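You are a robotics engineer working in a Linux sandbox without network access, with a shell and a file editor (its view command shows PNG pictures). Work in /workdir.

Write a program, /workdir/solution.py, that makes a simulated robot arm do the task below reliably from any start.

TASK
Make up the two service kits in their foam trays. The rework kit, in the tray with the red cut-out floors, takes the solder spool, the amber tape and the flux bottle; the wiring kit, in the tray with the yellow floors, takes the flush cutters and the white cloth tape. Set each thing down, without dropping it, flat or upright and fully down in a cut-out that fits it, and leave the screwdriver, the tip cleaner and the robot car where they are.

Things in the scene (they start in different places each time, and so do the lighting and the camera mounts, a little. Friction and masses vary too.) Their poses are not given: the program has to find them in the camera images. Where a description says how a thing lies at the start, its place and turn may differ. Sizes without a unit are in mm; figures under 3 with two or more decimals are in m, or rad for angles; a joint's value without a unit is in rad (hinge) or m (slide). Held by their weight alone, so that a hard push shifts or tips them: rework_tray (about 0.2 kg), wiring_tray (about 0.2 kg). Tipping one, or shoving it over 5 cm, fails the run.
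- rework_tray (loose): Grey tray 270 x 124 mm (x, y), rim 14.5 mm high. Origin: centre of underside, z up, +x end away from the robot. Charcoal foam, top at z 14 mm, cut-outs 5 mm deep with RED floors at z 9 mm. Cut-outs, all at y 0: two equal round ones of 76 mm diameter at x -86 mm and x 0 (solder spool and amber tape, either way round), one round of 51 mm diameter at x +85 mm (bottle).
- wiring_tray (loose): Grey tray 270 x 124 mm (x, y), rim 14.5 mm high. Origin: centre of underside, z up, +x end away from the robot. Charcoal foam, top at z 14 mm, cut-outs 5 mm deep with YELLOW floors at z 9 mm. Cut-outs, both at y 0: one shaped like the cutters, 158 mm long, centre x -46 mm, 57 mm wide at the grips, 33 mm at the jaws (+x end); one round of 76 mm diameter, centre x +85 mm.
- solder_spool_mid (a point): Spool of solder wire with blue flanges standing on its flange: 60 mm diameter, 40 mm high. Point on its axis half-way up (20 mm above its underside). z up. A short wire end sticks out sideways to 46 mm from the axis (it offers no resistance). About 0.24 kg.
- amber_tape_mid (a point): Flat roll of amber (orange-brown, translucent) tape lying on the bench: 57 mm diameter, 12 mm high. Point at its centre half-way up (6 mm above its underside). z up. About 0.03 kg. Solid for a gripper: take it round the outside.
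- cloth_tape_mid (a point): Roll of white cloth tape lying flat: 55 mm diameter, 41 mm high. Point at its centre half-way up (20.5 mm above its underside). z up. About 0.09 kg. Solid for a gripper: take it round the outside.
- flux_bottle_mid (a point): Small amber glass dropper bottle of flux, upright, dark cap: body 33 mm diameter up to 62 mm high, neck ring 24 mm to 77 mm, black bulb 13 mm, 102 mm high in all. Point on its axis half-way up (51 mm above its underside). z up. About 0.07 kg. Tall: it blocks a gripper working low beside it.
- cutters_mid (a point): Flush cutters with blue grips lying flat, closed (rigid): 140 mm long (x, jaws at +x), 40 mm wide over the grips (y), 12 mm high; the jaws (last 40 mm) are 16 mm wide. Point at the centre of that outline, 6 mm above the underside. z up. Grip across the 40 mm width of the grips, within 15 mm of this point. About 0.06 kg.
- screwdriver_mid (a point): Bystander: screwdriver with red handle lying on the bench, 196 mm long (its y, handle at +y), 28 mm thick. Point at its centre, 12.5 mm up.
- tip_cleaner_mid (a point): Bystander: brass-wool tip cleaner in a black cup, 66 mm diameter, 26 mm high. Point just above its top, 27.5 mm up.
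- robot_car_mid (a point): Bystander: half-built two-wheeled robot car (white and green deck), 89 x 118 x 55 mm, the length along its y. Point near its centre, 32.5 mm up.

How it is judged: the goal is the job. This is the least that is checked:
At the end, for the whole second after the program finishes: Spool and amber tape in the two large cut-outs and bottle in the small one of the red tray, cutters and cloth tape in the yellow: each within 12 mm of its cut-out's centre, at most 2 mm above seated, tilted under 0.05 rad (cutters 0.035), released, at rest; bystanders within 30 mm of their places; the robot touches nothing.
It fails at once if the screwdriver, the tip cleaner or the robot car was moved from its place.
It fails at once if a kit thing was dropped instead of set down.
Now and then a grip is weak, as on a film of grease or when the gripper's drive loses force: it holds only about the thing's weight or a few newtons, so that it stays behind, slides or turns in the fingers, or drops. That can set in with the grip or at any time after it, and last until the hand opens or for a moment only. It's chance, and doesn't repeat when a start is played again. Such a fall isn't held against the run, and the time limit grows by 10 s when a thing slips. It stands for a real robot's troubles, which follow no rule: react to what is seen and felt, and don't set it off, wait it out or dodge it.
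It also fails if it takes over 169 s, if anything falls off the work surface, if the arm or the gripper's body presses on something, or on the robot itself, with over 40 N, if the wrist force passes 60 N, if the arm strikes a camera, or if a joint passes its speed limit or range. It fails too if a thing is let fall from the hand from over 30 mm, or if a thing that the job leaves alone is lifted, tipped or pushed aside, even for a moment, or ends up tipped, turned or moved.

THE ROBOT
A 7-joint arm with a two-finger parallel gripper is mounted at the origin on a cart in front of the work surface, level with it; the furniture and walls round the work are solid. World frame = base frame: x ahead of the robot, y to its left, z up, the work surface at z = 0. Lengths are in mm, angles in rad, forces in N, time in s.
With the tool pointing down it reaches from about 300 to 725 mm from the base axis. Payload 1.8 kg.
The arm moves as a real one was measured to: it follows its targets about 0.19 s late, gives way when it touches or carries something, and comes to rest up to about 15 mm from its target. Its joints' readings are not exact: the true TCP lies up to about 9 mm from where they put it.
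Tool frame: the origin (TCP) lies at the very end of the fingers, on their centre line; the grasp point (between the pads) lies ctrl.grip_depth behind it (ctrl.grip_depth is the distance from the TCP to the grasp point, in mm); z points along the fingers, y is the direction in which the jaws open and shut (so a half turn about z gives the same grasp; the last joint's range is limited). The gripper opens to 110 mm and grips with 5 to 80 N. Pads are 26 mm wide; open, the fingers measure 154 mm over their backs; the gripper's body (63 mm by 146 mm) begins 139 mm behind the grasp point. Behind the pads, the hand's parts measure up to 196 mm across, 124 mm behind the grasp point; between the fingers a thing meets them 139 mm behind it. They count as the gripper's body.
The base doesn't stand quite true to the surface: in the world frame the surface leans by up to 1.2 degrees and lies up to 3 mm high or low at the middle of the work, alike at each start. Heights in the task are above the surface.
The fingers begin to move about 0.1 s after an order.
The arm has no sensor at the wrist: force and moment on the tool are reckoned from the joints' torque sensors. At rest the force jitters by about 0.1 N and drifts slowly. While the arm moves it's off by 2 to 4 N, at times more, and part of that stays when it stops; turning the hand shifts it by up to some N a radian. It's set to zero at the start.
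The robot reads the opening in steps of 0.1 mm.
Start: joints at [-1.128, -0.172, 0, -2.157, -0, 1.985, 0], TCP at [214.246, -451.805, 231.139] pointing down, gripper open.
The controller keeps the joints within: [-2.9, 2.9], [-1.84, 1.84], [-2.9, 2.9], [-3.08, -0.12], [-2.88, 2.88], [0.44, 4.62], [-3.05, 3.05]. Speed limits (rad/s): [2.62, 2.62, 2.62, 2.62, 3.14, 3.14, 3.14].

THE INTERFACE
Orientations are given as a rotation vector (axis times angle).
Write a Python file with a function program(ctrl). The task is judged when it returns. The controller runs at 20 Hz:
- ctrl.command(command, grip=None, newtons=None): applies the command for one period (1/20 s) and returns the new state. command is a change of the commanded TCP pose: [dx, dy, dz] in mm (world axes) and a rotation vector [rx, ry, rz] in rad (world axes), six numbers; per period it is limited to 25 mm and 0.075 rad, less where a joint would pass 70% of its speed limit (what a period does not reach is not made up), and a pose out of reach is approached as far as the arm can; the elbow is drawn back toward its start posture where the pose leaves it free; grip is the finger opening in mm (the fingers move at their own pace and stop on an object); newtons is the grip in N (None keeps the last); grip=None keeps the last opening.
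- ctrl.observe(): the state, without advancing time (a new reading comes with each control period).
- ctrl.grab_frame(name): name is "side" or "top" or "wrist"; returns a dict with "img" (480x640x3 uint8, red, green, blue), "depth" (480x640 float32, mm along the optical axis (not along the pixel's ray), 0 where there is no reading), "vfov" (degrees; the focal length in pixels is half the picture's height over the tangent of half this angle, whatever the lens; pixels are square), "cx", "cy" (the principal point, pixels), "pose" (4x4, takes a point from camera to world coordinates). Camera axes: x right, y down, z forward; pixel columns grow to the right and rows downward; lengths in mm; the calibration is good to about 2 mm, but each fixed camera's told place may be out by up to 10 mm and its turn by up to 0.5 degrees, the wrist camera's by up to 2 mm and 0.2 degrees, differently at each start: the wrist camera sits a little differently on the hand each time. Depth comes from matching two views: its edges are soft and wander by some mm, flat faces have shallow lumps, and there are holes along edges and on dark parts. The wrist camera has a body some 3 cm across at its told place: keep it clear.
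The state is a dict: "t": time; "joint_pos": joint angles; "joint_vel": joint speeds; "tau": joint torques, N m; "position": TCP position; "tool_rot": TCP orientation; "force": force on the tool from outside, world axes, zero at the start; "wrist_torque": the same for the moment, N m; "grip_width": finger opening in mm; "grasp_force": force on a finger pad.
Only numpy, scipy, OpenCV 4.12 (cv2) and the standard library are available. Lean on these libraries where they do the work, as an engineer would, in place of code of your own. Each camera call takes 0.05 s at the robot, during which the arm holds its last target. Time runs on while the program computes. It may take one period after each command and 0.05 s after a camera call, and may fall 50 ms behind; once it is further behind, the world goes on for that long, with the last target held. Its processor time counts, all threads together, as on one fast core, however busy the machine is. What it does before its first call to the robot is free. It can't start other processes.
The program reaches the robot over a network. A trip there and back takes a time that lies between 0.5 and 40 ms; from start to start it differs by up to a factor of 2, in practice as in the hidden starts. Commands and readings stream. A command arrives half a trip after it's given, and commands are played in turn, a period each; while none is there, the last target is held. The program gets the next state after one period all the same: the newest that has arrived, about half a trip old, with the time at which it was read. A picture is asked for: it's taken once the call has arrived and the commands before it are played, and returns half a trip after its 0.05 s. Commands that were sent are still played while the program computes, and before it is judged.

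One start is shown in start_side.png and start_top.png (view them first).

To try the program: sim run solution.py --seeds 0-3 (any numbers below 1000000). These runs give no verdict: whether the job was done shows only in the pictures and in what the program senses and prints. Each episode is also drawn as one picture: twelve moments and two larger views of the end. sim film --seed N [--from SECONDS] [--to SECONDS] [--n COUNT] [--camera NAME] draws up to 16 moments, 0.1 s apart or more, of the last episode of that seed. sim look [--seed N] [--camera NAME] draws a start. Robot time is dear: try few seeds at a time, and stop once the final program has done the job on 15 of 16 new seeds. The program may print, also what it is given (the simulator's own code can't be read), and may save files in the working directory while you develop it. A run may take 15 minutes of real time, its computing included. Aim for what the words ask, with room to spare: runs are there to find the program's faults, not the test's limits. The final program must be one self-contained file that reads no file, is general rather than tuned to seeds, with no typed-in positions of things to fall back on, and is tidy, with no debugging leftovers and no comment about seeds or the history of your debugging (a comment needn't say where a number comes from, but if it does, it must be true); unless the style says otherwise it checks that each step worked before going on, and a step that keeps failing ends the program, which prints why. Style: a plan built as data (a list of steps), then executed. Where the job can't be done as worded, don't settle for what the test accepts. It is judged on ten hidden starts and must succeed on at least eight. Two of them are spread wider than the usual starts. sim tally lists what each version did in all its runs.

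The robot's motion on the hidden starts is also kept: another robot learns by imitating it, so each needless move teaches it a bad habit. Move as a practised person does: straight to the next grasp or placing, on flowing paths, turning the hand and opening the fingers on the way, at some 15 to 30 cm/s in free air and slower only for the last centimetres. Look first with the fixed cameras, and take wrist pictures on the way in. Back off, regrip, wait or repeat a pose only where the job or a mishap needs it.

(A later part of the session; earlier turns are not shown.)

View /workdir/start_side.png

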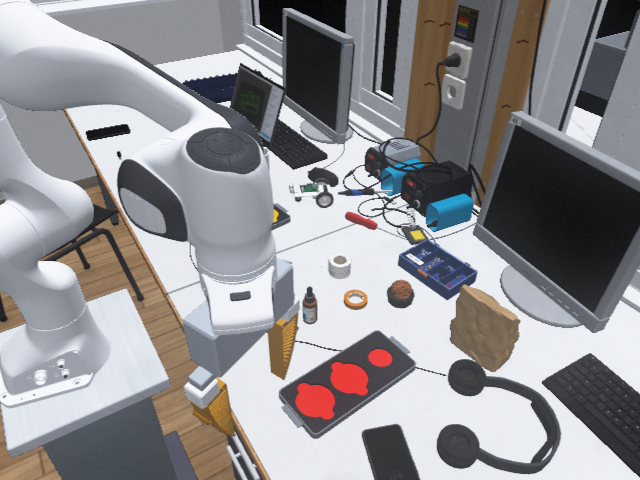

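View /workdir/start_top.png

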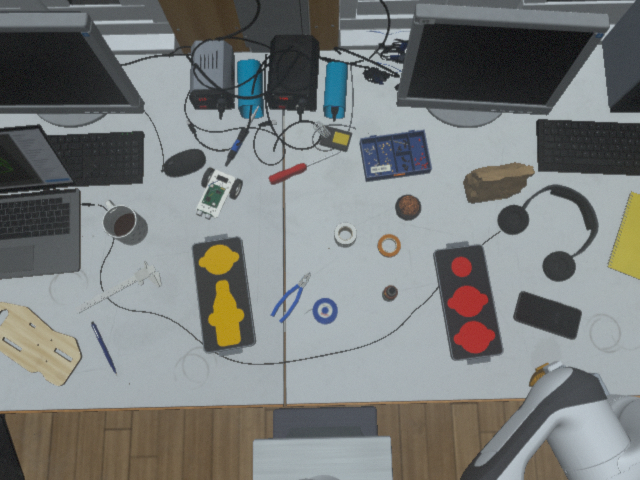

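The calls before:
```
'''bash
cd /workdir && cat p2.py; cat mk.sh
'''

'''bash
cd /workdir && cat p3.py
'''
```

```text


# ---------------------------------------------------------------- motion

PERIOD, PICTURE_PAUSE = 0.05, 0.072
LAG = 0.19                               # from a target to the reading that shows it
SPEED, RISE_SPEED, SINK_SPEED = 260.0, 180.0, 140.0
TURN_SPEED, WRIST_SPEED, LEAN_SPEED = 1.1, 1.5, 0.5
NUDGE = 9.0                              # a move this short is made without lifting
YAW_RANGE = 2.92                         # of the hand, either side of pointing away from the base
LINKS = [(0, 333, 0), (0, 0, -1), (0, 316, 1), (82.5, 0, 1), (-82.5, 384, -1), (0, 0, 1), (88, 0, 1)]
TOOL_LENGTH = 348.3                      # links are (offset, length, quarter turns of twist)
JOINT_RANGE = np.array([(-2.9, 2.9), (-1.84, 1.84), (-2.9, 2.9), (-3.08, -0.12), (-2.88, 2.88),
                        (0.44, 4.62), (-3.05, 3.05)])
JOINT_SPEED = np.array([2.62, 2.62, 2.62, 2.62, 3.14, 3.14, 3.14])


def kinematics(joints):
    """The hand's pose and its Jacobian."""
    T, frames = np.eye(4), []
    for (offset, length, twist), angle in zip(LINKS, joints):
        c, s, ct = np.cos(angle), np.sin(angle), 1 - abs(twist)
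        T = T @ [[c, -s, 0, offset], [s * ct, c * ct, -twist, -length * twist],
                 [s * twist, c * twist, ct, length * ct], [0, 0, 0, 1]]
        frames.append(T)
    axes, origins = np.array(frames)[:, :3, 2], np.array(frames)[:, :3, 3]
    hand = T @ pose(z=TOOL_LENGTH)
    return hand, np.c_[np.cross(axes, hand[:3, 3] - origins), axes].T


def within_reach(joints, hands):
    """Whether the arm can go through these hand vectors in turn and keep off its joint limits."""
    scale = np.array([1, 1, 1, 300, 300, 300])
    for a, b in zip(hands, hands[1:]):
        for vector in [*np.linspace(a, b, 16), b, b]:
            (T, J), goal = kinematics(joints), hand_pose(vector)
            error = scale * np.r_[(goal - T)[:3, 3], cv2.Rodrigues(goal[:3, :3] @ T[:3, :3].T)[0].ravel()]
            J, pull = scale[:, None] * J, -0.1 * joints * np.eye(7)[2]
            joints = joints + pull + J.T @ np.linalg.solve(J @ J.T + 100 * np.eye(6), error - J @ pull)
            if (joints < JOINT_RANGE[:, 0] + 0.12).any() or (joints > JOINT_RANGE[:, 1] - 0.12).any():
                return False
        if norm(error) > 2 or joints[3] > -0.7:
            return False
    return True


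class Arm:
    """Streams hand poses to the robot.

    The arm hangs on springs at its joints and its flange, so drag, inertia and friction hold it
    off its target.  Their effect is predicted and commanded ahead; what is left is learnt.
    """
    JOINT_SPRINGS = np.diag([40.0, 30, 50, 25, 35, 25, 10])       # SI units from here on
    JOINT_DRAG = np.diag([6.7, 5.9, 3.4, 5.1, 2.8, 2.0, 1.2])
    FLANGE_SPRINGS, FLANGE_DRAG = np.repeat([370.0, 17.5], 3), np.repeat([28.0, 2.0], 3)
    FRICTION = np.array([1.0, 1.1, 0.45, 0.65, 0.75, 0.8, 0.3])
    MASS, FLANGE, ELBOW_RETURN = 6.0, 0.24, 0.64
    DELAY, EASING = 0.11, 0.06

    def __init__(self, ctrl):
        self.ctrl = ctrl
        self.hand = np.zeros(6)
        self.read(ctrl.observe())
        self.target, self.sent = self.hand.copy(), self.hand.copy()
        self.eased = np.array([self.hand, self.hand])
        self.velocity, self.bias, self.error = np.zeros((3, 6))
        self.sliding, self.load = np.zeros(7), 0.0       # the way each joint rubs; the mass in the hand
        self.history = deque([np.r_[self.time, self.hand, self.bias]], maxlen=12)

    def read(self, state):
        self.time, self.width, self.joints = state["t"], state["grip_width"], np.array(state["joint_pos"])
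        self.squeeze, self.force = state["grasp_force"], np.array(state["force"])
        T = pose(*state["position"])
        T[:3, :3] = Rotation.from_rotvec(np.array(state["tool_rot"])).as_matrix()
        self.hand = hand_vector(T, self.hand[3])

    def jacobians(self):
        """Joint rates to rates of the hand vector, and to the flange's twist."""
        T, J = kinematics(self.joints)
        axes = np.c_[(0, 0, 1), pose(yaw=self.hand[3])[:3, 1], T[:3, 0]]
        return (np.r_[J[:3], np.linalg.solve(axes, J[3:])],
                np.r_[J[:3] / 1000 - self.FLANGE * np.cross(J[3:].T, T[:3, 2]).T, J[3:]])

    def lead(self, J, flange, velocity, dt):
        """How far ahead of the hand its command must be, for it to move at this velocity."""
        inverse = np.linalg.pinv(J)
        rates = inverse @ velocity - self.ELBOW_RETURN * (np.eye(7) - inverse @ J)[:, 2] * self.joints[2]
        rubbing = rates - 2 * inverse @ (self.error * (1, 1, 0, 1, 1, 1))      # also breaks a stuck joint free
        self.sliding += (np.sign(rubbing) - self.sliding) * (1 - np.exp(-abs(rubbing) * dt / 0.002))
        acceleration = np.clip((velocity - self.velocity)[:3] / dt / 1000, -1.2, 1.2)
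        torque = (self.FRICTION * self.sliding + (self.JOINT_DRAG + flange.T * self.FLANGE_DRAG @ flange) @ rates
                  + flange[:3].T @ (self.MASS * acceleration + (0, 0, 9.81 * self.load)))
        self.velocity = velocity
        return J @ np.linalg.solve(self.JOINT_SPRINGS + flange.T * self.FLANGE_SPRINGS @ flange, torque)

    def step(self, target, adapt=1.0, dt=PERIOD, **gripper):
        """One control period, standing for `dt` of the motion.  `adapt` weights the learning per axis."""
        self.target, before, share = target.copy(), self.eased[1].copy(), 1 - np.exp(-dt / self.EASING)
        self.eased[0] += share * (target - self.eased[0])
        self.eased[1] += share * (self.eased[0] - self.eased[1])
        velocity = (self.eased[1] - before) / dt
        J, flange = self.jacobians()
        change = self.eased[1] + self.lead(J, flange, velocity, dt) - self.bias - self.sent
        change[3] = np.clip(change[3], -0.068, 0.068)                 # within the robot's limits, so that none is lost
        change /= max(1.0, norm(change[:3]) / 24.5, norm(change[3:]) / 0.074,
                      (abs(np.linalg.pinv(J) @ change) / (0.65 * JOINT_SPEED * PERIOD)).max())
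        turn = Rotation.from_matrix((hand_pose(self.sent + change) @ inv(hand_pose(self.sent)))[:3, :3])
        self.sent += change
        self.read(self.ctrl.command(np.r_[change[:3], turn.as_rotvec()], **gripper))
        self.history.append(np.r_[self.history[-1][0] + dt, self.eased[1], self.bias])
        past = np.array(self.history).T
        self.error = self.hand - [np.interp(past[0, -1] - self.DELAY, past[0], row) for row in past[1:7]]
        in_effect = [np.interp(past[0, -1] - 2 * self.DELAY, past[0], row) for row in past[7:]]
        calm = 1 / (1 + (norm(velocity[:3]) / 35) ** 2)             # at speed, errors are mostly of timing
        self.bias += 0.2 * calm * np.asarray(adapt) * (self.error + in_effect - self.bias)
        _rec.setdefault('err', []).append(np.r_[self.time, self.target, self.sent, self.hand, self.error, self.bias, self.joints])

    def hold(self, seconds, until=lambda: False, adapt=0.0, **gripper):
        for _ in range(round(seconds / PERIOD)):
            self.step(self.target, adapt, **gripper)
            if until():
                return True
        return False

    def halt(self):
        """Stop as short as the commands under way allow."""
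        self.target = self.eased[1].copy()
        self.eased[0] = self.target

    def picture(self, camera):
        frame = self.ctrl.grab_frame(camera)
        self.read(self.ctrl.observe())
        return frame


class Stroke:
    """One smooth displacement: speed rises, may stay level, and falls.  Strokes add up to a move."""

    def __init__(self, change, cruise_time, ramp):
        self.change, self.start = np.asarray(change, float), 0.0
        self.ramp = min(ramp, np.sqrt(abs(cruise_time) * ramp) + 0.05)
        self.duration = max(cruise_time, self.ramp) + self.ramp

    @property
    def end(self):
        return self.start + self.duration

    def share(self, t):
        def ramp_area(x):
            c = np.clip(x, 0, 1)
            return c / 2 - np.sin(np.pi * c) / (2 * np.pi) + np.maximum(x - 1, 0)

        x, level = (t - self.start) / self.ramp, self.duration / self.ramp - 1
        return (ramp_area(x) - ramp_area(x - level)) / level

    def time_of(self, share):
        t = np.linspace(self.start, self.end, 60)
        return np.interp(share, self.share(t), t)


def upward(height):
    return np.array([0, 0, height, 0, 0, 0.0])


class Move:
    """Up, across and down to a goal, overlapped into one arc as far as the obstacles allow.

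    It rises by at least `lift`, comes into line at least `hover` over the goal, and goes the
    last `creep` slowly.
    """

    def __init__(self, start, goal, safe_height, creep=0.0, lift=0.0, hover=0.0):
        self.start, self.goal = start, goal
        change = (goal - start) * (1, 1, 0, 1, 1, 1)
        length, turn = norm(change[:2]), norm(change[3:])
        swing = np.arctan2(goal[1], goal[0]) - np.arctan2(start[1], start[0])
        self.across = across = Stroke(change, max(length / SPEED, turn / TURN_SPEED, norm(change[4:]) / LEAN_SPEED,
                                                  abs(change[3] - swing) / WRIST_SPEED), 0.5)
        shares = np.linspace(0, 1, 41) ** 2 * (3 - 2 * np.linspace(0, 1, 41))
        sweep = length + 40 * turn
        shares = shares[(np.minimum(shares, 1 - shares) * sweep > 2.5) & (sweep > NUDGE)]
        need = np.array([safe_height(start + s * change) for s in shares])
        if len(shares):
            shares, need = np.r_[shares, 0.9999], np.r_[need, goal[2] + hover]
        top = max(start[2] + lift, goal[2] + creep, need.max(initial=-np.inf) + 6)
        rise, sink = top - start[2], top - goal[2] - creep
        up = Stroke(upward(rise), rise / RISE_SPEED, 0.35)
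        down = Stroke(upward(-sink), sink / SINK_SPEED, 0.4)
        if len(shares):
            passing = across.time_of(shares)
            across.start = max(0.0, (up.time_of((need - start[2]) / max(rise, 1e-6)) - passing).max())
            passing += across.start
            down.start = (passing - down.time_of((top - need) / max(sink, 1e-6))).max()
        down.start = max(down.start, up.end - 0.2 if rise else 0.0, across.end - down.duration)
        last = Stroke(upward(-creep), creep / 25, 0.25)
        last.start = max(0.0, down.end - 0.3)
        self.clear = across.time_of(8 / sweep) + 0.1 if len(shares) else 0.0     # of the thing at the start
        self.strokes = [up, across, down] + ([last] if creep else [])
        self.duration = max(stroke.end for stroke in self.strokes)

    def at(self, t):
        return self.start + sum(stroke.change * stroke.share(t) for stroke in self.strokes)

    def time_below(self, height):
        """When the hand last sinks through this height over the goal."""
        times = np.arange(0, self.duration, PERIOD)
        return max((t for t in times if self.at(t)[2] > self.goal[2] + height), default=0.0)


# ---------------------------------------------------------------- planning

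JAW_ROOM = 11.0                          # between each open finger and the thing


def finger_thickness(above_tip):
    return np.minimum(5 + 0.52 * above_tip, 40)


def hand_clearance(hand, opening, points):
    """The least gap between the points and the open hand: fingers, body, and camera on the +x side."""
    x, y, z = apply(inv(hand_pose(hand)), points[points[:, 2] > hand[2] - 1]).T
    half_x = np.select([(z < -190) & (x > 0), z < -220, z < -120], [100, 60, 35], PAD_HALF)
    half_y = np.where(z < -120, 100, opening / 2 + finger_thickness(np.maximum(-z, 0)))
    return box_distance(abs(x) - half_x, abs(y) - half_y).min(initial=50.0)


def crowding(clearance):
    """The cost of a tight grasp, in mm of travel."""
    return 6.0 * np.maximum(14 - clearance, 0) ** 2


def nearby(points, centre, radius):
    return points[norm(points[:, :2] - centre[:2], axis=1) < radius]


def wound(T):
    """The hand vector for a pose, with its yaw wound as the last joint needs; None if that is out of range."""
    away = np.arctan2(T[1, 3], T[0, 3])
    hand = hand_vector(T, away)
    return hand if abs(hand[3] - away) < YAW_RANGE else None


def leans(held):
    return tilt(held @ DOWN) > 0.3


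def grasps(thing):
    """Ways to hold the thing: (its pose in the hand's frame, a cost in mm of travel)."""
    lean, up = tilt(thing.pose), thing.pose[2, :3]
    level_jaws = np.arctan2(up[1], up[0])
    if thing.round and lean > 0.6:
        # Fallen over: the hand leans one way to take it and the other way to stand it up,
        # best with the camera then on top.
        middle = pose(0, 0, min(0.55 * thing.height, 34), level_jaws)
        ways = [(0, np.pi, 0), (0.2, np.pi, 300), (0.35, np.pi, 800), (0, 0, 2000), (-0.2, 0, 2000)]
        return [(inv(middle @ pose(pitch=lean / 2 + extra) @ pose(0, 0, -10, side) @ DOWN), cost)
                for extra, side, cost in ways]
    if not thing.round:                  # askew only if the wrist cannot turn far enough; the jaws square it
        turns = [(0, 0), (np.pi, 0), (0.25, 3000), (-0.25, 3000)]
    elif lean > 0.12:
        turns = [(level_jaws, 0), (level_jaws + np.pi, 0)]
    else:
        turns = [(turn, 0) for turn in np.radians(np.arange(0, 360, 10))]
    tip = thing.tip_height
    if thing.pose[2, 3] > FLOOR - 2:     # on a tray: stay above the foam
        tip = max(tip, RIM + 1.5 - thing.pose[2, 3])
    return [(inv(pose(thing.grip_x, 0, tip, turn) @ DOWN), cost) for turn, cost in turns]


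def seatings(thing, held, slot):
    """Hand vectors that seat a thing held like this: jaws across the tray, unless the hand must lean."""
    turns = [0.0]
    if thing.round:
        jaws = inv(held)[:2, 1]
        turns = np.arctan2(jaws[0], jaws[1]) + np.arange(0, 2 * np.pi, np.pi / 6 if leans(held) else np.pi)
    seats = (wound(slot.pose @ pose(yaw=turn) @ inv(held)) for turn in turns)
    return [seat for seat in seats if seat is not None]


def travel(a, b):
    """The cost of moving between hand vectors, in mm; turning is cheap while it keeps pace."""
    length, turn = norm(a[..., :2] - b[..., :2], axis=-1), abs(a[..., 3] - b[..., 3])
    return np.maximum(length, turn * SPEED / TURN_SPEED) + 30 * turn


Option = namedtuple("Option", "held hand seat cost")


def grasp_options(thing, slot):
    """Each way to take the thing and seat it, with the cost of the carry."""
    hands = ((held, wound(thing.pose @ inv(held)), cost) for held, cost in grasps(thing))
    return [Option(held, hand, seat, cost + travel(hand, seat))
            for held, hand, cost in hands if hand is not None for seat in seatings(thing, held, slot)]


def passes_over(a, b, point, margin):
    line = b[:2] - a[:2]
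    along = np.clip((point[:2] - a[:2]) @ line / (line @ line + 1e-9), 0, 1)
    return norm(a[:2] + along * line - point[:2]) < margin


@dataclass
class Step:
    action: str
    thing: Thing = None
    slot: Slot = None


TRANSFER = ["pick", "carry", "release"]


def make_plan(things, layouts, fixed, start):
    """Order the things for short travel, roomy grasps and little climbing over the tallest."""
    tallest = max(things, key=lambda thing: thing.height)
    tables = {}
    for layout in layouts:
        for thing, slot in layout.items():
            if (thing, slot.x) in tables:
                continue
            _, hands, seats, carry = map(np.array, zip(*grasp_options(thing, slot)))
            blockers = {other: apply(other.pose, other.skin) for other in things if other is not thing}
            costs = {}
            for blocker, points in {None: fixed, **blockers}.items():
                points = nearby(points, hands[0], 110)
                if len(points):
                    costs[blocker] = crowding(np.array(
                        [hand_clearance(hand, thing.width + 2 * JAW_ROOM, points) for hand in hands]))
            tables[thing, slot.x] = hands, seats, carry + costs.pop(None, 0), costs

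    def complete(layout, left, at):
        """The cheapest way to deal with the things that are left: (cost, steps)."""
        key = (tuple(layout[thing].x for thing in things), left, tuple(at))
        if left and key not in known:
            ways = []
            for thing in (thing for thing in things if thing in left):
                hands, seats, cost, crowds = tables[thing, layout[thing].x]
                cost = cost + travel(at, hands) + sum(c for other, c in crowds.items() if other in left)
                best = cost.argmin()
                climbs = 0
                if tallest in left and thing is not tallest:
                    climbs = sum(passes_over(hands[best], end, tallest.pose[:3, 3], 80)
                                 for end in (at, seats[best]))
                rest, steps = complete(layout, left - {thing}, seats[best].round(2))
                ways.append((cost[best] + 120 * climbs + rest,
                             [Step(action, thing, layout[thing]) for action in TRANSFER] + steps))
            known[key] = min(ways, key=lambda way: way[0])
        return known.get(key, (0.0, [Step("withdraw")]))

    known = {}
    return min((complete(layout, frozenset(things), start) for layout in layouts), key=lambda way: way[0])[1]


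cat p1.py p2.py p3.py harness.py > dev.py
cat p1.py p2.py p3.py | grep -vE '^\s*(log\(|_rec\.|if waiting and pace == 1: log|self\.free_force|rel = inv)' > solution.py
```

```text
# ---------------------------------------------------------------- doing the steps

LIGHT_GRIP, TOUCH_FORCE = 5.0, 7.0       # N
WEAK = 0.7                               # share of the ordered grip below which it counts as weak
PRESS = 2.5                              # how far below seated a thing is aimed, so that it lands
ATTEMPTS = 7                             # per thing


class Regrip(Failed):
    """The thing is still between the fingers, but is not held well enough to go on with."""


def settled(found):
    """A measured pose, made level and put on the bench or the floor if it evidently lies flat there."""
    if tilt(found) > 0.06:
        return found
    height = next((level for level in (0.0, FLOOR) if abs(found[2, 3] - level) < 2.5), found[2, 3])
    return pose(*found[:2, 3], height, heading(found))


def misfit(thing, at, slot):
    """How far the thing at this pose overlaps the foam, and how high its underside is over the floor."""
    underside = apply(inv(slot.tray.pose) @ at, thing.skin[thing.skin[:, 2] < 7] * (1, 1, 0))
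    overlap = max(slot.tray.distance(underside).max(), norm((at - slot.pose)[:2, 3]) - 9)
    return overlap, underside[:, 2].max() - FLOOR


def seated(thing, at, slot, room=-1.0):
    """Whether the thing is down on the floor of its cut-out, with this much room to the foam."""
    overlap, gap = misfit(thing, at, slot)
    return overlap < -room and gap < 2.6


class Job:
    def __init__(self, ctrl):
        self.things, self.trays, self.layouts = make_kits()
        self.arm = Arm(ctrl)
        frame = self.arm.picture("wrist")
        told = inv(hand_pose(self.arm.hand)) @ frame["pose"]
        self.mount = pose(*-finger_offset(frame, told, self.arm.width)) @ told     # the camera in the hand
        self.mount_error = inv(told) @ self.mount
        self.bench = self.clutter = None
        self.holding = self.held = self.held_width = None    # a thing, its pose in the hand, the opening
        self.steps, self.done = deque(), {}

    def survey(self):
        """Map the bench from above and return the plan."""
        view = TopView(self.arm.picture("top"))
        self.bench = view.bench
        for tray in self.trays:
            tray.pose = view.find_tray(tray)
        for thing in self.things:
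            thing.pose = view.find_thing(thing)
        self.clutter = view.clutter(self.trays + self.things)
        return make_plan(self.things, self.layouts, self.obstacles(self.things), self.here())

    def run(self, plan):
        """Do the steps in turn.  One that fails is replaced by the steps that make up for it."""
        self.steps, failures = deque(plan), Counter()
        while self.steps:
            step = self.steps.popleft()
            log("STEP", step.action, step.thing and step.thing.name)
            try:
                getattr(self, step.action)(step)
            except Failed as why:
                self.arm.halt()
                failures[step.thing] += 1
                if failures[step.thing] >= ATTEMPTS:
                    raise Failed(f"{why}, at the last of {ATTEMPTS} attempts") from None
                print(f"{self.arm.time:.1f} s: {why}; trying again.")
                if not self.holding:
                    remedy = ["find"] + TRANSFER
                elif isinstance(why, Regrip) or step.action == "put_down":
                    remedy = ["put_down", "find"] + TRANSFER
                else:
                    remedy = ["check_load", "carry", "release"]
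                self.reschedule(step.thing, step.slot, remedy, 0)

    def reschedule(self, thing, slot, actions, position):
        """Replace the steps that are left for a thing."""
        steps = [step for step in self.steps if step.thing is not thing]
        steps[position:position] = [Step(action, thing, slot) for action in actions]
        self.steps = deque(steps)

    # -- knowing where things are

    def obstacles(self, without=()):
        items = [item for item in self.trays + self.things if item not in without]
        return np.vstack([self.clutter] + [apply(item.pose, item.skin) for item in items])

    def here(self):
        """The hand's present target, in the bench frame."""
        return hand_vector(inv(self.bench) @ hand_pose(self.arm.target), self.arm.target[3])

    def look(self):
        before, frame = self.arm.width, self.arm.picture("wrist")
        view = WristView({**frame, "pose": frame["pose"] @ self.mount_error}, self.bench, self.mount,
                         *sorted((before, self.arm.width)))
        self.bench = view.bench
        return view

    def anchor(self, item, found):
        """Slide the map so that the item lies where it was just seen; that sets its neighbours right too."""
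        shift = pose(*(found - item.pose)[:2, 3])
        self.bench = self.bench @ shift
        item.pose = inv(shift) @ found

    def update_trays(self, view):
        """Put the trays, and what is in them, where they are seen."""
        for tray in self.trays:
            if (found := view.find_tray(tray)) is not None:
                for thing in (thing for thing, slot in self.done.items() if slot.tray is tray):
                    thing.pose = found @ inv(tray.pose) @ thing.pose
                tray.pose = found

    def measure_held(self, view):
        """Update the thing's pose in the hand; return how far it has shifted, or None if it is not made out."""
        thing = self.holding
        guess = view.hand @ self.held
        found, fit = view.measure(thing, guess, self.trays, 8)
        if fit < FAIR_FIT:               # it may have slid along the pads or turned between them
            points = view.loose_points(self.trays, view.hand[:3, 3], thing.radius + 30)
            points = points[abs(apply(inv(view.hand), points)[:, 1]) < thing.width / 2 + 2]
            guesses = [view.hand @ pose(0, 0, slide - 8, 0, turn) @ pose(z=8) @ self.held
                       for slide in np.arange(0, 0.8 * thing.height + 8, 8) for turn in np.arange(-1.5, 1.6, 0.25)]
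            if len(points) > 30:
                found, fit = view.best_fit(thing, guesses, points)
        log("held", (inv(view.hand) @ found - self.held)[:3, 3], (inv(found) @ guess)[:2, 2], fit)
        if fit < FAIR_FIT:
            return None
        self.held = inv(view.hand) @ found
        return norm(apply(found, thing.skin) - apply(guess, thing.skin), axis=1).mean()

    # -- moving

    def plan_move(self, goal, opening, **shape):
        start = self.here()
        points = nearby(self.obstacles([self.holding]), (start + goal) / 2, norm((goal - start)[:2]) / 2 + 250)
        load = apply(self.held, self.holding.skin) if self.holding else np.zeros((1, 3))

        def safe_height(hand):
            hanging = apply(pose(0, 0, 0, 0, *hand[4:]) @ DOWN, load)
            back, front = min(hanging[:, 0].min(), -PAD_HALF), max(hanging[:, 0].max(), PAD_HALF)
            x, y, z = apply(inv(pose(hand[0], hand[1], 0, hand[3])), points).T
            gap = box_distance(np.maximum(back - x, x - front), abs(y) - opening / 2 - 5)
            steepness = np.interp(norm(hand[4:]), (0.1, 0.9), (1.9, 0.3))    # of the hand's flanks
            return np.max(z - steepness * np.maximum(gap - 14, 0), initial=0) + 20 - min(hanging[:, 2].min(), 0)

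        return Move(start, goal, safe_height, **shape)

    def follow(self, move, looks=(), entry=None, guard=None, opening=None):
        """Carry out a move; return False if the hand met something on the way down.

        Looks are (time, function): the function takes a picture and may return a better goal,
        which is blended in.  Below `entry` over the goal the hand feels for contact, and it goes
        there only once it is in line.  The fingers go to `opening` when they are clear to.
        """
        arm, bench, looks = self.arm, self.bench, deque(sorted(looks, key=lambda look: look[0]))

        def for_robot(vector, bench):
            return hand_vector(bench @ hand_pose(vector), vector[3])

        wanted, shift = np.zeros((2, 6))
        gate = np.inf if entry is None else max(move.time_below(entry), move.across.end)
        forces = deque([arm.force[2]], maxlen=10)
        t, pace, patience, owed = 0.0, 1.0, 2.0 if looks else 0.0, 0.0
        while t < move.duration or looks or norm((wanted - shift) * (1, 1, 1, 50, 50, 50)) > 0.7:
            off = wanted - shift - arm.error
            waiting = gate - 0.2 < t < gate + 0.1 and patience > 0 and norm(off * (1, 1, 0, 30, 50, 50)) > 9
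            if waiting and pace == 1: log("wait", off)
            patience -= PERIOD * waiting
            pace = np.clip(pace + (-0.3 if waiting else 0.25), 0, 1)
            looking = bool(looks) and t + PERIOD >= min(looks[0][0], move.duration)
            owed += PICTURE_PAUSE * looking                  # made up in the periods around the picture
            dt = PERIOD + owed * (0.35 if looking else 0.5)
            t, owed = t + pace * dt, owed - (dt - PERIOD)
            shift += np.clip(0.4 * (wanted - shift), *np.outer((-1, 1), (6, 6, 6, 0.02, 0.02, 0.02)))
            sinking = t > gate
            arm.step(for_robot(move.at(t), bench) + shift, (1, 1, 0.4 if sinking else 1, 1, 1, 1), dt,
                     grip=opening if t > move.clear else None)
            if guard:
                guard()
            if not sinking:
                forces.append(arm.force[2])
            elif arm.force[2] - np.median(forces) > TOUCH_FORCE:
                arm.target[2] = arm.hand[2]
                return False
            self.free_force = np.median(forces)
            if looking and (goal := looks.popleft()[1]()) is not None:
                wanted = for_robot(goal, self.bench) - for_robot(move.goal, bench)
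        return True

    def clear_view_times(self, move, thing, opening):
        """The moments late in the move at which the wrist camera sees the thing past the fingers."""
        outline, eye = apply(thing.pose, thing.skin[::5]), self.mount[:3, 3]
        for t in np.arange(max(move.across.end - 0.55, 0.3), move.across.end - 0.25, PERIOD):
            p = apply(inv(hand_pose(move.at(t - LAG + PERIOD))), outline)
            passing = eye + (p - eye) * (eye[0] - PAD_HALF) / np.maximum(eye[0] - p[:, :1], 1)
            clear = (passing[:, 2] > 5) | (abs(passing[:, 1]) < opening / 2)
            x, y, z = apply(inv(self.mount), p).T
            if np.mean(clear & (abs(x) < 0.9 * z) & (abs(y) < 0.6 * z)) > 0.9:
                yield t

    def check_grip(self):
        """Notice the thing leaving the fingers."""
        arm, thing = self.arm, self.holding
        if arm.width < self.held_width - 6:
            arm.halt()
            arm.hold(0.15)
            self.held_width = arm.width
            if arm.width > 8 and arm.squeeze > 0:
                raise Failed(f"the {thing.name} slid in the fingers")
            self.holding, arm.load = None, 0.0
            raise Failed(f"the {thing.name} slipped out of the fingers")

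    def let_go(self):
        arm = self.arm
        arm.load = 0.0
        if not arm.hold(1.0, lambda: arm.width > self.held_width + 6, grip=self.held_width + 21,
                        newtons=self.holding.grip):
            raise Failed("the fingers do not open")
        self.holding = None

    def choose_grasp(self, thing, slot, opening):
        """The cheapest workable way to take the thing."""
        start, fallen = self.here(), tilt(thing.pose) > 0.3
        at_thing = nearby(self.obstacles([thing]), thing.pose[:3, 3], 320 if fallen else 110)
        at_slot = nearby(self.obstacles([thing, slot.tray]), slot.pose[:3, 3], 320 if fallen else 0)
        if thing.round and tilt(thing.pose) < 0.12:          # let the hand's present yaw be one of the choices
            thing.pose = thing.pose @ pose(yaw=start[3] - heading(thing.pose))

        def cost(option):
            reach = travel(start, option.hand)
            return (reach + 200 * (reach > NUDGE) + option.cost + crowding(hand_clearance(option.hand, opening, at_thing))
                    + (crowding(hand_clearance(option.seat, opening, at_slot)) if fallen else 0))

        ends = [thing.pose]
        if tilt(thing.pose) > 1.2 and thing.height < thing.width:    # a roll on its side may go either end up
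            ends.append(thing.pose @ pose(z=thing.height) @ DOWN)
        for end in ends:
            thing.pose = end
            for option in sorted(grasp_options(thing, slot), key=cost):
                if not fallen or within_reach(self.arm.joints, [start, option.hand, option.seat]):
                    return option
        raise Failed(f"the hand cannot take the {thing.name} as it lies")

    def choose_seat(self, slot):
        """A hand vector that seats the thing as it is now held."""
        thing, start = self.holding, self.here()
        seats = sorted(seatings(thing, self.held, slot), key=lambda seat: travel(start, seat))
        if leans(self.held):
            others = nearby(self.obstacles([thing, slot.tray]), slot.pose[:3, 3], 320)
            seats.sort(key=lambda seat: crowding(hand_clearance(seat, self.arm.width + 20, others)))
            seats = (seat for seat in seats if thing.height > 20 and within_reach(self.arm.joints, [start, seat]))
        for seat in seats:
            return seat
        raise Regrip(f"the {thing.name} cannot be seated as it is held")

    # -- the steps of the plan

    def pick(self, step):
        """Go to the thing, sighting it on the way, and grip it."""
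        thing, arm = step.thing, self.arm
        opening = thing.width + 2 * JAW_ROOM
        held, goal, _, _ = self.choose_grasp(thing, step.slot, opening)
        seen = False

        def sight(last=False):
            nonlocal seen
            view = self.look()
            guess = thing.pose if thing.disturbed else view.centre_on(thing, thing.pose, self.trays)
            found, fit = view.measure(thing, guess, self.trays)
            if fit < FAIR_FIT and last and thing.disturbed:
                seen = False             # it has moved on since
            log("sight", thing.name, (found - thing.pose)[:3, 3], tilt(found), fit)
            if fit > (FAIR_FIT if thing.disturbed else GOOD_FIT):
                seen = True
                self.anchor(thing, settled(found))
                return hand_vector(thing.pose @ inv(held), goal[3])
            if last and not seen:
                raise Failed(f"the {thing.name} is not where it was expected")
            return None

        entry = apply(thing.pose, thing.skin)[:, 2].max() - goal[2] + 8
        for hover in (12, 12 if thing.disturbed else 40):    # without an early look, leave height to correct in
            move = self.plan_move(goal, max(opening, arm.width), creep=6, hover=entry + hover)
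            looks = [(t, sight) for t in islice(self.clear_view_times(move, thing, opening), 1)]
            if looks:
                break
        looks.append((move.across.end - 0.05, lambda: sight(last=True)))
        if self.follow(move, looks, entry, opening=opening):
            arm.hold(0.4, lambda: norm((arm.hand - arm.target)[:3]) < 3.5, adapt=(1, 1, 0.3, 1, 1, 1))
        elif self.here()[2] > goal[2] + 0.3 * entry:
            raise Failed(f"the fingers met something beside the {thing.name}")
        log("at grasp", arm.hand - arm.target)
        arm.hold(0.6, lambda: arm.squeeze > WEAK * thing.grip, grip=0, newtons=thing.grip)
        log("gripped", arm.width, arm.squeeze, arm.hand - arm.target)
        thing.disturbed = True
        if not -12 < arm.width - thing.width < 4:
            raise Failed(f"the fingers closed to {arm.width:.0f} mm on the {thing.name}")
        if arm.squeeze < WEAK * thing.grip:
            raise Failed(f"the grip on the {thing.name} is weak")
        held = inv(hand_pose(arm.hand)) @ self.bench @ thing.pose
        if not thing.round:              # the jaws square it as well as centre it
            held = pose(yaw=-np.arctan(held[1, 0] / held[0, 0])) @ held
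        self.holding, self.held, self.held_width = thing, pose(y=-held[1, 3]) @ held, arm.width
        arm.load = thing.mass

    def carry(self, step):
        """Take the thing to its cut-out and lower it in, sighting both on the way."""
        thing, slot, arm = step.thing, step.slot, self.arm
        goal = self.choose_seat(slot)

        def far_to_go():
            return norm((self.here() - goal)[:2]) > 60

        def feel():
            self.check_grip()
            if arm.squeeze < WEAK * thing.grip and far_to_go():
                raise Regrip(f"the grip on the {thing.name} is weak")

        def sight():
            view = self.look()
            shift = self.measure_held(view) or 0.0
            if shift > 8 and far_to_go():
                raise Regrip(f"the {thing.name} slid in the fingers")
            seats = sorted(seatings(thing, self.held, slot), key=lambda seat: abs(seat[3] - goal[3]))
            if not seats or norm((seats[0] - goal)[3:]) > 0.3:
                raise Failed(f"the {thing.name} turned in the fingers")
            found = view.find_tray(slot.tray) if norm((self.here() - goal)[:2]) < 130 else None
            log("tray", None if found is None else (found - slot.tray.pose)[:3, 3])
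            seat = inv(slot.pose) @ hand_pose(seats[0] - upward(PRESS))
            if found is not None:
                self.anchor(slot.tray, found)
            return hand_vector(slot.pose @ seat, goal[3])

        in_line = misfit(thing, hand_pose(self.here()) @ self.held, slot)[0] < -2
        lift = 0 if in_line else np.clip(goal[2] + 16 - self.here()[2], 0, 16)
        move = self.plan_move(goal - upward(PRESS), arm.width, creep=0 if in_line else 12, lift=lift, hover=22)
        times = [max(move.across.end - 0.05, 0.3)]
        for t in (move.across.end - 0.55, 0.55):
            times += [t] if 0.5 < t < times[-1] - 0.35 else []
        self.follow(move, [(t, sight) for t in times], 16, feel)

    def release(self, step):
        """Let go if the thing is seen to be down in its cut-out, and see that it stays so."""
        thing, slot, arm = step.thing, step.slot, self.arm
        arm.hold(0.1, self.check_grip, adapt=(1, 1, 0, 1, 1, 1))
        view = self.look()
        if self.measure_held(view) is None:
            raise Regrip(f"the {thing.name} cannot be made out in the fingers")
        at = view.hand @ self.held
        rel = inv(slot.pose) @ at
        log("DOWN", thing.name, rel[:3, 3], tilt(rel), misfit(thing, at, slot), arm.force[2] - self.free_force, arm.hand - arm.target)
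        if not seated(thing, at, slot):
            raise Failed(f"the {thing.name} did not go down into its cut-out")
        self.let_go()
        thing.pose = settled(at)
        found, fit = self.look().measure(thing, at, self.trays, 8)
        log("released", (inv(slot.pose) @ found)[:3, 3], tilt(found), fit, misfit(thing, found, slot))
        if fit < FAIR_FIT or not seated(thing, found, slot):
            raise Failed(f"the {thing.name} is not seated")
        self.done[thing] = slot
        print(f"{arm.time:.1f} s: {thing.name} seated, {norm((found - slot.pose)[:2, 3]):.1f} mm off centre.")

    def withdraw(self, _):
        """Lift the hand clear of the last thing."""
        goal = self.here()
        goal[2] = nearby(self.obstacles(), goal, 60)[:, 2].max(initial=goal[2]) + 30
        self.follow(self.plan_move(goal, self.arm.width))
        self.arm.hold(LAG)

    # -- the steps that make up for a mishap

    def check_load(self, step):
        """See afresh how the thing is held and where its cut-out is."""
        thing, slot, arm = step.thing, step.slot, self.arm
        arm.hold(0.1, self.check_grip)
        view = self.look()
        if self.measure_held(view) is None:
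            raise Regrip(f"the {thing.name} cannot be made out in the fingers")
        if seated(thing, view.hand @ self.held, slot):
            self.reschedule(thing, slot, ["release"], 0)
        elif norm((view.hand - slot.pose)[:2, 3]) > 60:
            self.reschedule(thing, slot, ["put_down", "find"] + TRANSFER, 0)

    def put_down(self, step):
        """Set a badly held thing on the nearest free place on the bench, to take it afresh."""
        thing, arm = step.thing, self.arm
        arm.hold(0.1, self.check_grip)
        view = self.look()
        self.measure_held(view)
        self.check_grip()
        goal = hand_vector(view.hand, self.here()[3])
        skin = apply(view.hand @ self.held, thing.skin)
        if skin[:, 2].min() > 2:
            others = cKDTree(self.obstacles([thing])[:, :2])
            offsets = sorted(grid(200, 200, 8)[..., :2].reshape(-1, 2), key=norm)
            goal[:2] += next((offset for offset in offsets if abs(norm(goal[:2] + offset) - np.mean(REACH)) < 190
                              and others.query(skin[::4, :2] + offset)[0].min() > 8 + 0.4 * min(norm(offset), 40)), 0)
            goal[2] = max(goal[2] - skin[:, 2].min() - PRESS, 3)
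            self.follow(self.plan_move(goal, arm.width, creep=4 * (skin[:, 2].min() > 6)), entry=np.inf, guard=self.check_grip)
            arm.hold(0.15, self.check_grip)
            self.measure_held(self.look())
        self.lay_flat()
        thing.pose = hand_pose(self.here()) @ self.held
        self.let_go()

    def lay_flat(self):
        """Tip a thing that has landed on one edge down flat, letting it turn in a light grip."""
        thing, start = self.holding, self.here()
        at = hand_pose(start) @ self.held
        if not 0.15 < tilt(at) < (1.7 if thing.height < 20 else 0.7):
            return
        skin = apply(at, thing.skin)
        edge = skin[skin[:, 2] < skin[:, 2].min() + 2].mean(0)
        axis = np.cross(at[:3, 2], (0, 0, 1))
        pads = apply(hand_pose(start), np.array([0, 0, -5.0]))
        goal = start.copy()
        goal[:3] += edge + Rotation.from_rotvec(axis / norm(axis) * tilt(at)).apply(pads - edge) - pads
        goal[2] = max(goal[2], 3)
        self.arm.hold(0.1, grip=0, newtons=LIGHT_GRIP)
        self.follow(Move(start, goal, lambda hand: goal[2] - 10), entry=np.inf)
        self.arm.hold(LAG)

    def find(self, step):
        """Look for a thing that is not where it should be: from here, then from higher up."""
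        thing, arm = step.thing, self.arm
        opening = max(arm.width, thing.width + 2 * JAW_ROOM)
        arm.hold(0.6, lambda: arm.width > opening - 8, grip=opening, newtons=thing.grip)
        start, others = self.here(), [other for other in self.things if other is not thing]
        middle = np.mean([tray.pose[:2, 3] for tray in self.trays], 0)
        for viewpoint in (None, np.r_[start[:2], max(start[2], 150), start[3], 0, 0], np.r_[middle - (60, 0), 280, 0, 0, 0]):
            if viewpoint is not None:
                self.follow(self.plan_move(viewpoint, arm.width))
            arm.hold(0.15)
            view = self.look()
            self.update_trays(view)
            if (found := view.search(thing, self.trays, others, self.clutter)) is not None:
                break
        else:                            # the map may have taken it for clutter
            if (found := view.search(thing, self.trays, others, self.clutter[:0])) is None:
                raise Failed(f"the {thing.name} is nowhere to be seen")
            self.clutter = self.clutter[thing.distance(apply(inv(found), self.clutter)) > 15]
        for _ in range(8 if tilt(found) > 0.06 else 0):      # it may still be rolling or rocking
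            arm.hold(0.25)
            view, before = self.look(), found
            again = view.search(thing, self.trays, others, self.clutter)
            found = before if again is None else again
            if norm((found - before)[:3, 2:] * (40, 1)) < 2.5:
                break
        thing.pose, thing.disturbed = settled(found), True
        if seated(thing, found, step.slot, room=2):
            self.reschedule(thing, step.slot, [], 0)
            self.done[thing] = step.slot
        for other, slot in list(self.done.items()):          # the fall may have knocked another out of place
            if other is not thing and norm((other.pose - found)[:2, 3]) < 200 and not view.hides(other):
                at, fit = view.measure(other, other.pose, self.trays)
                if fit < 0.5 or (fit > GOOD_FIT and not seated(other, at, slot)):
                    self.reschedule(other, self.done.pop(other), ["find"] + TRANSFER, -1)


def program(ctrl):
    job = Job(ctrl)
    try:
        job.run(job.survey())
        print("Both kits are made up.")
    except Failed as why:
        print(f"Stopped: {why}.")
```

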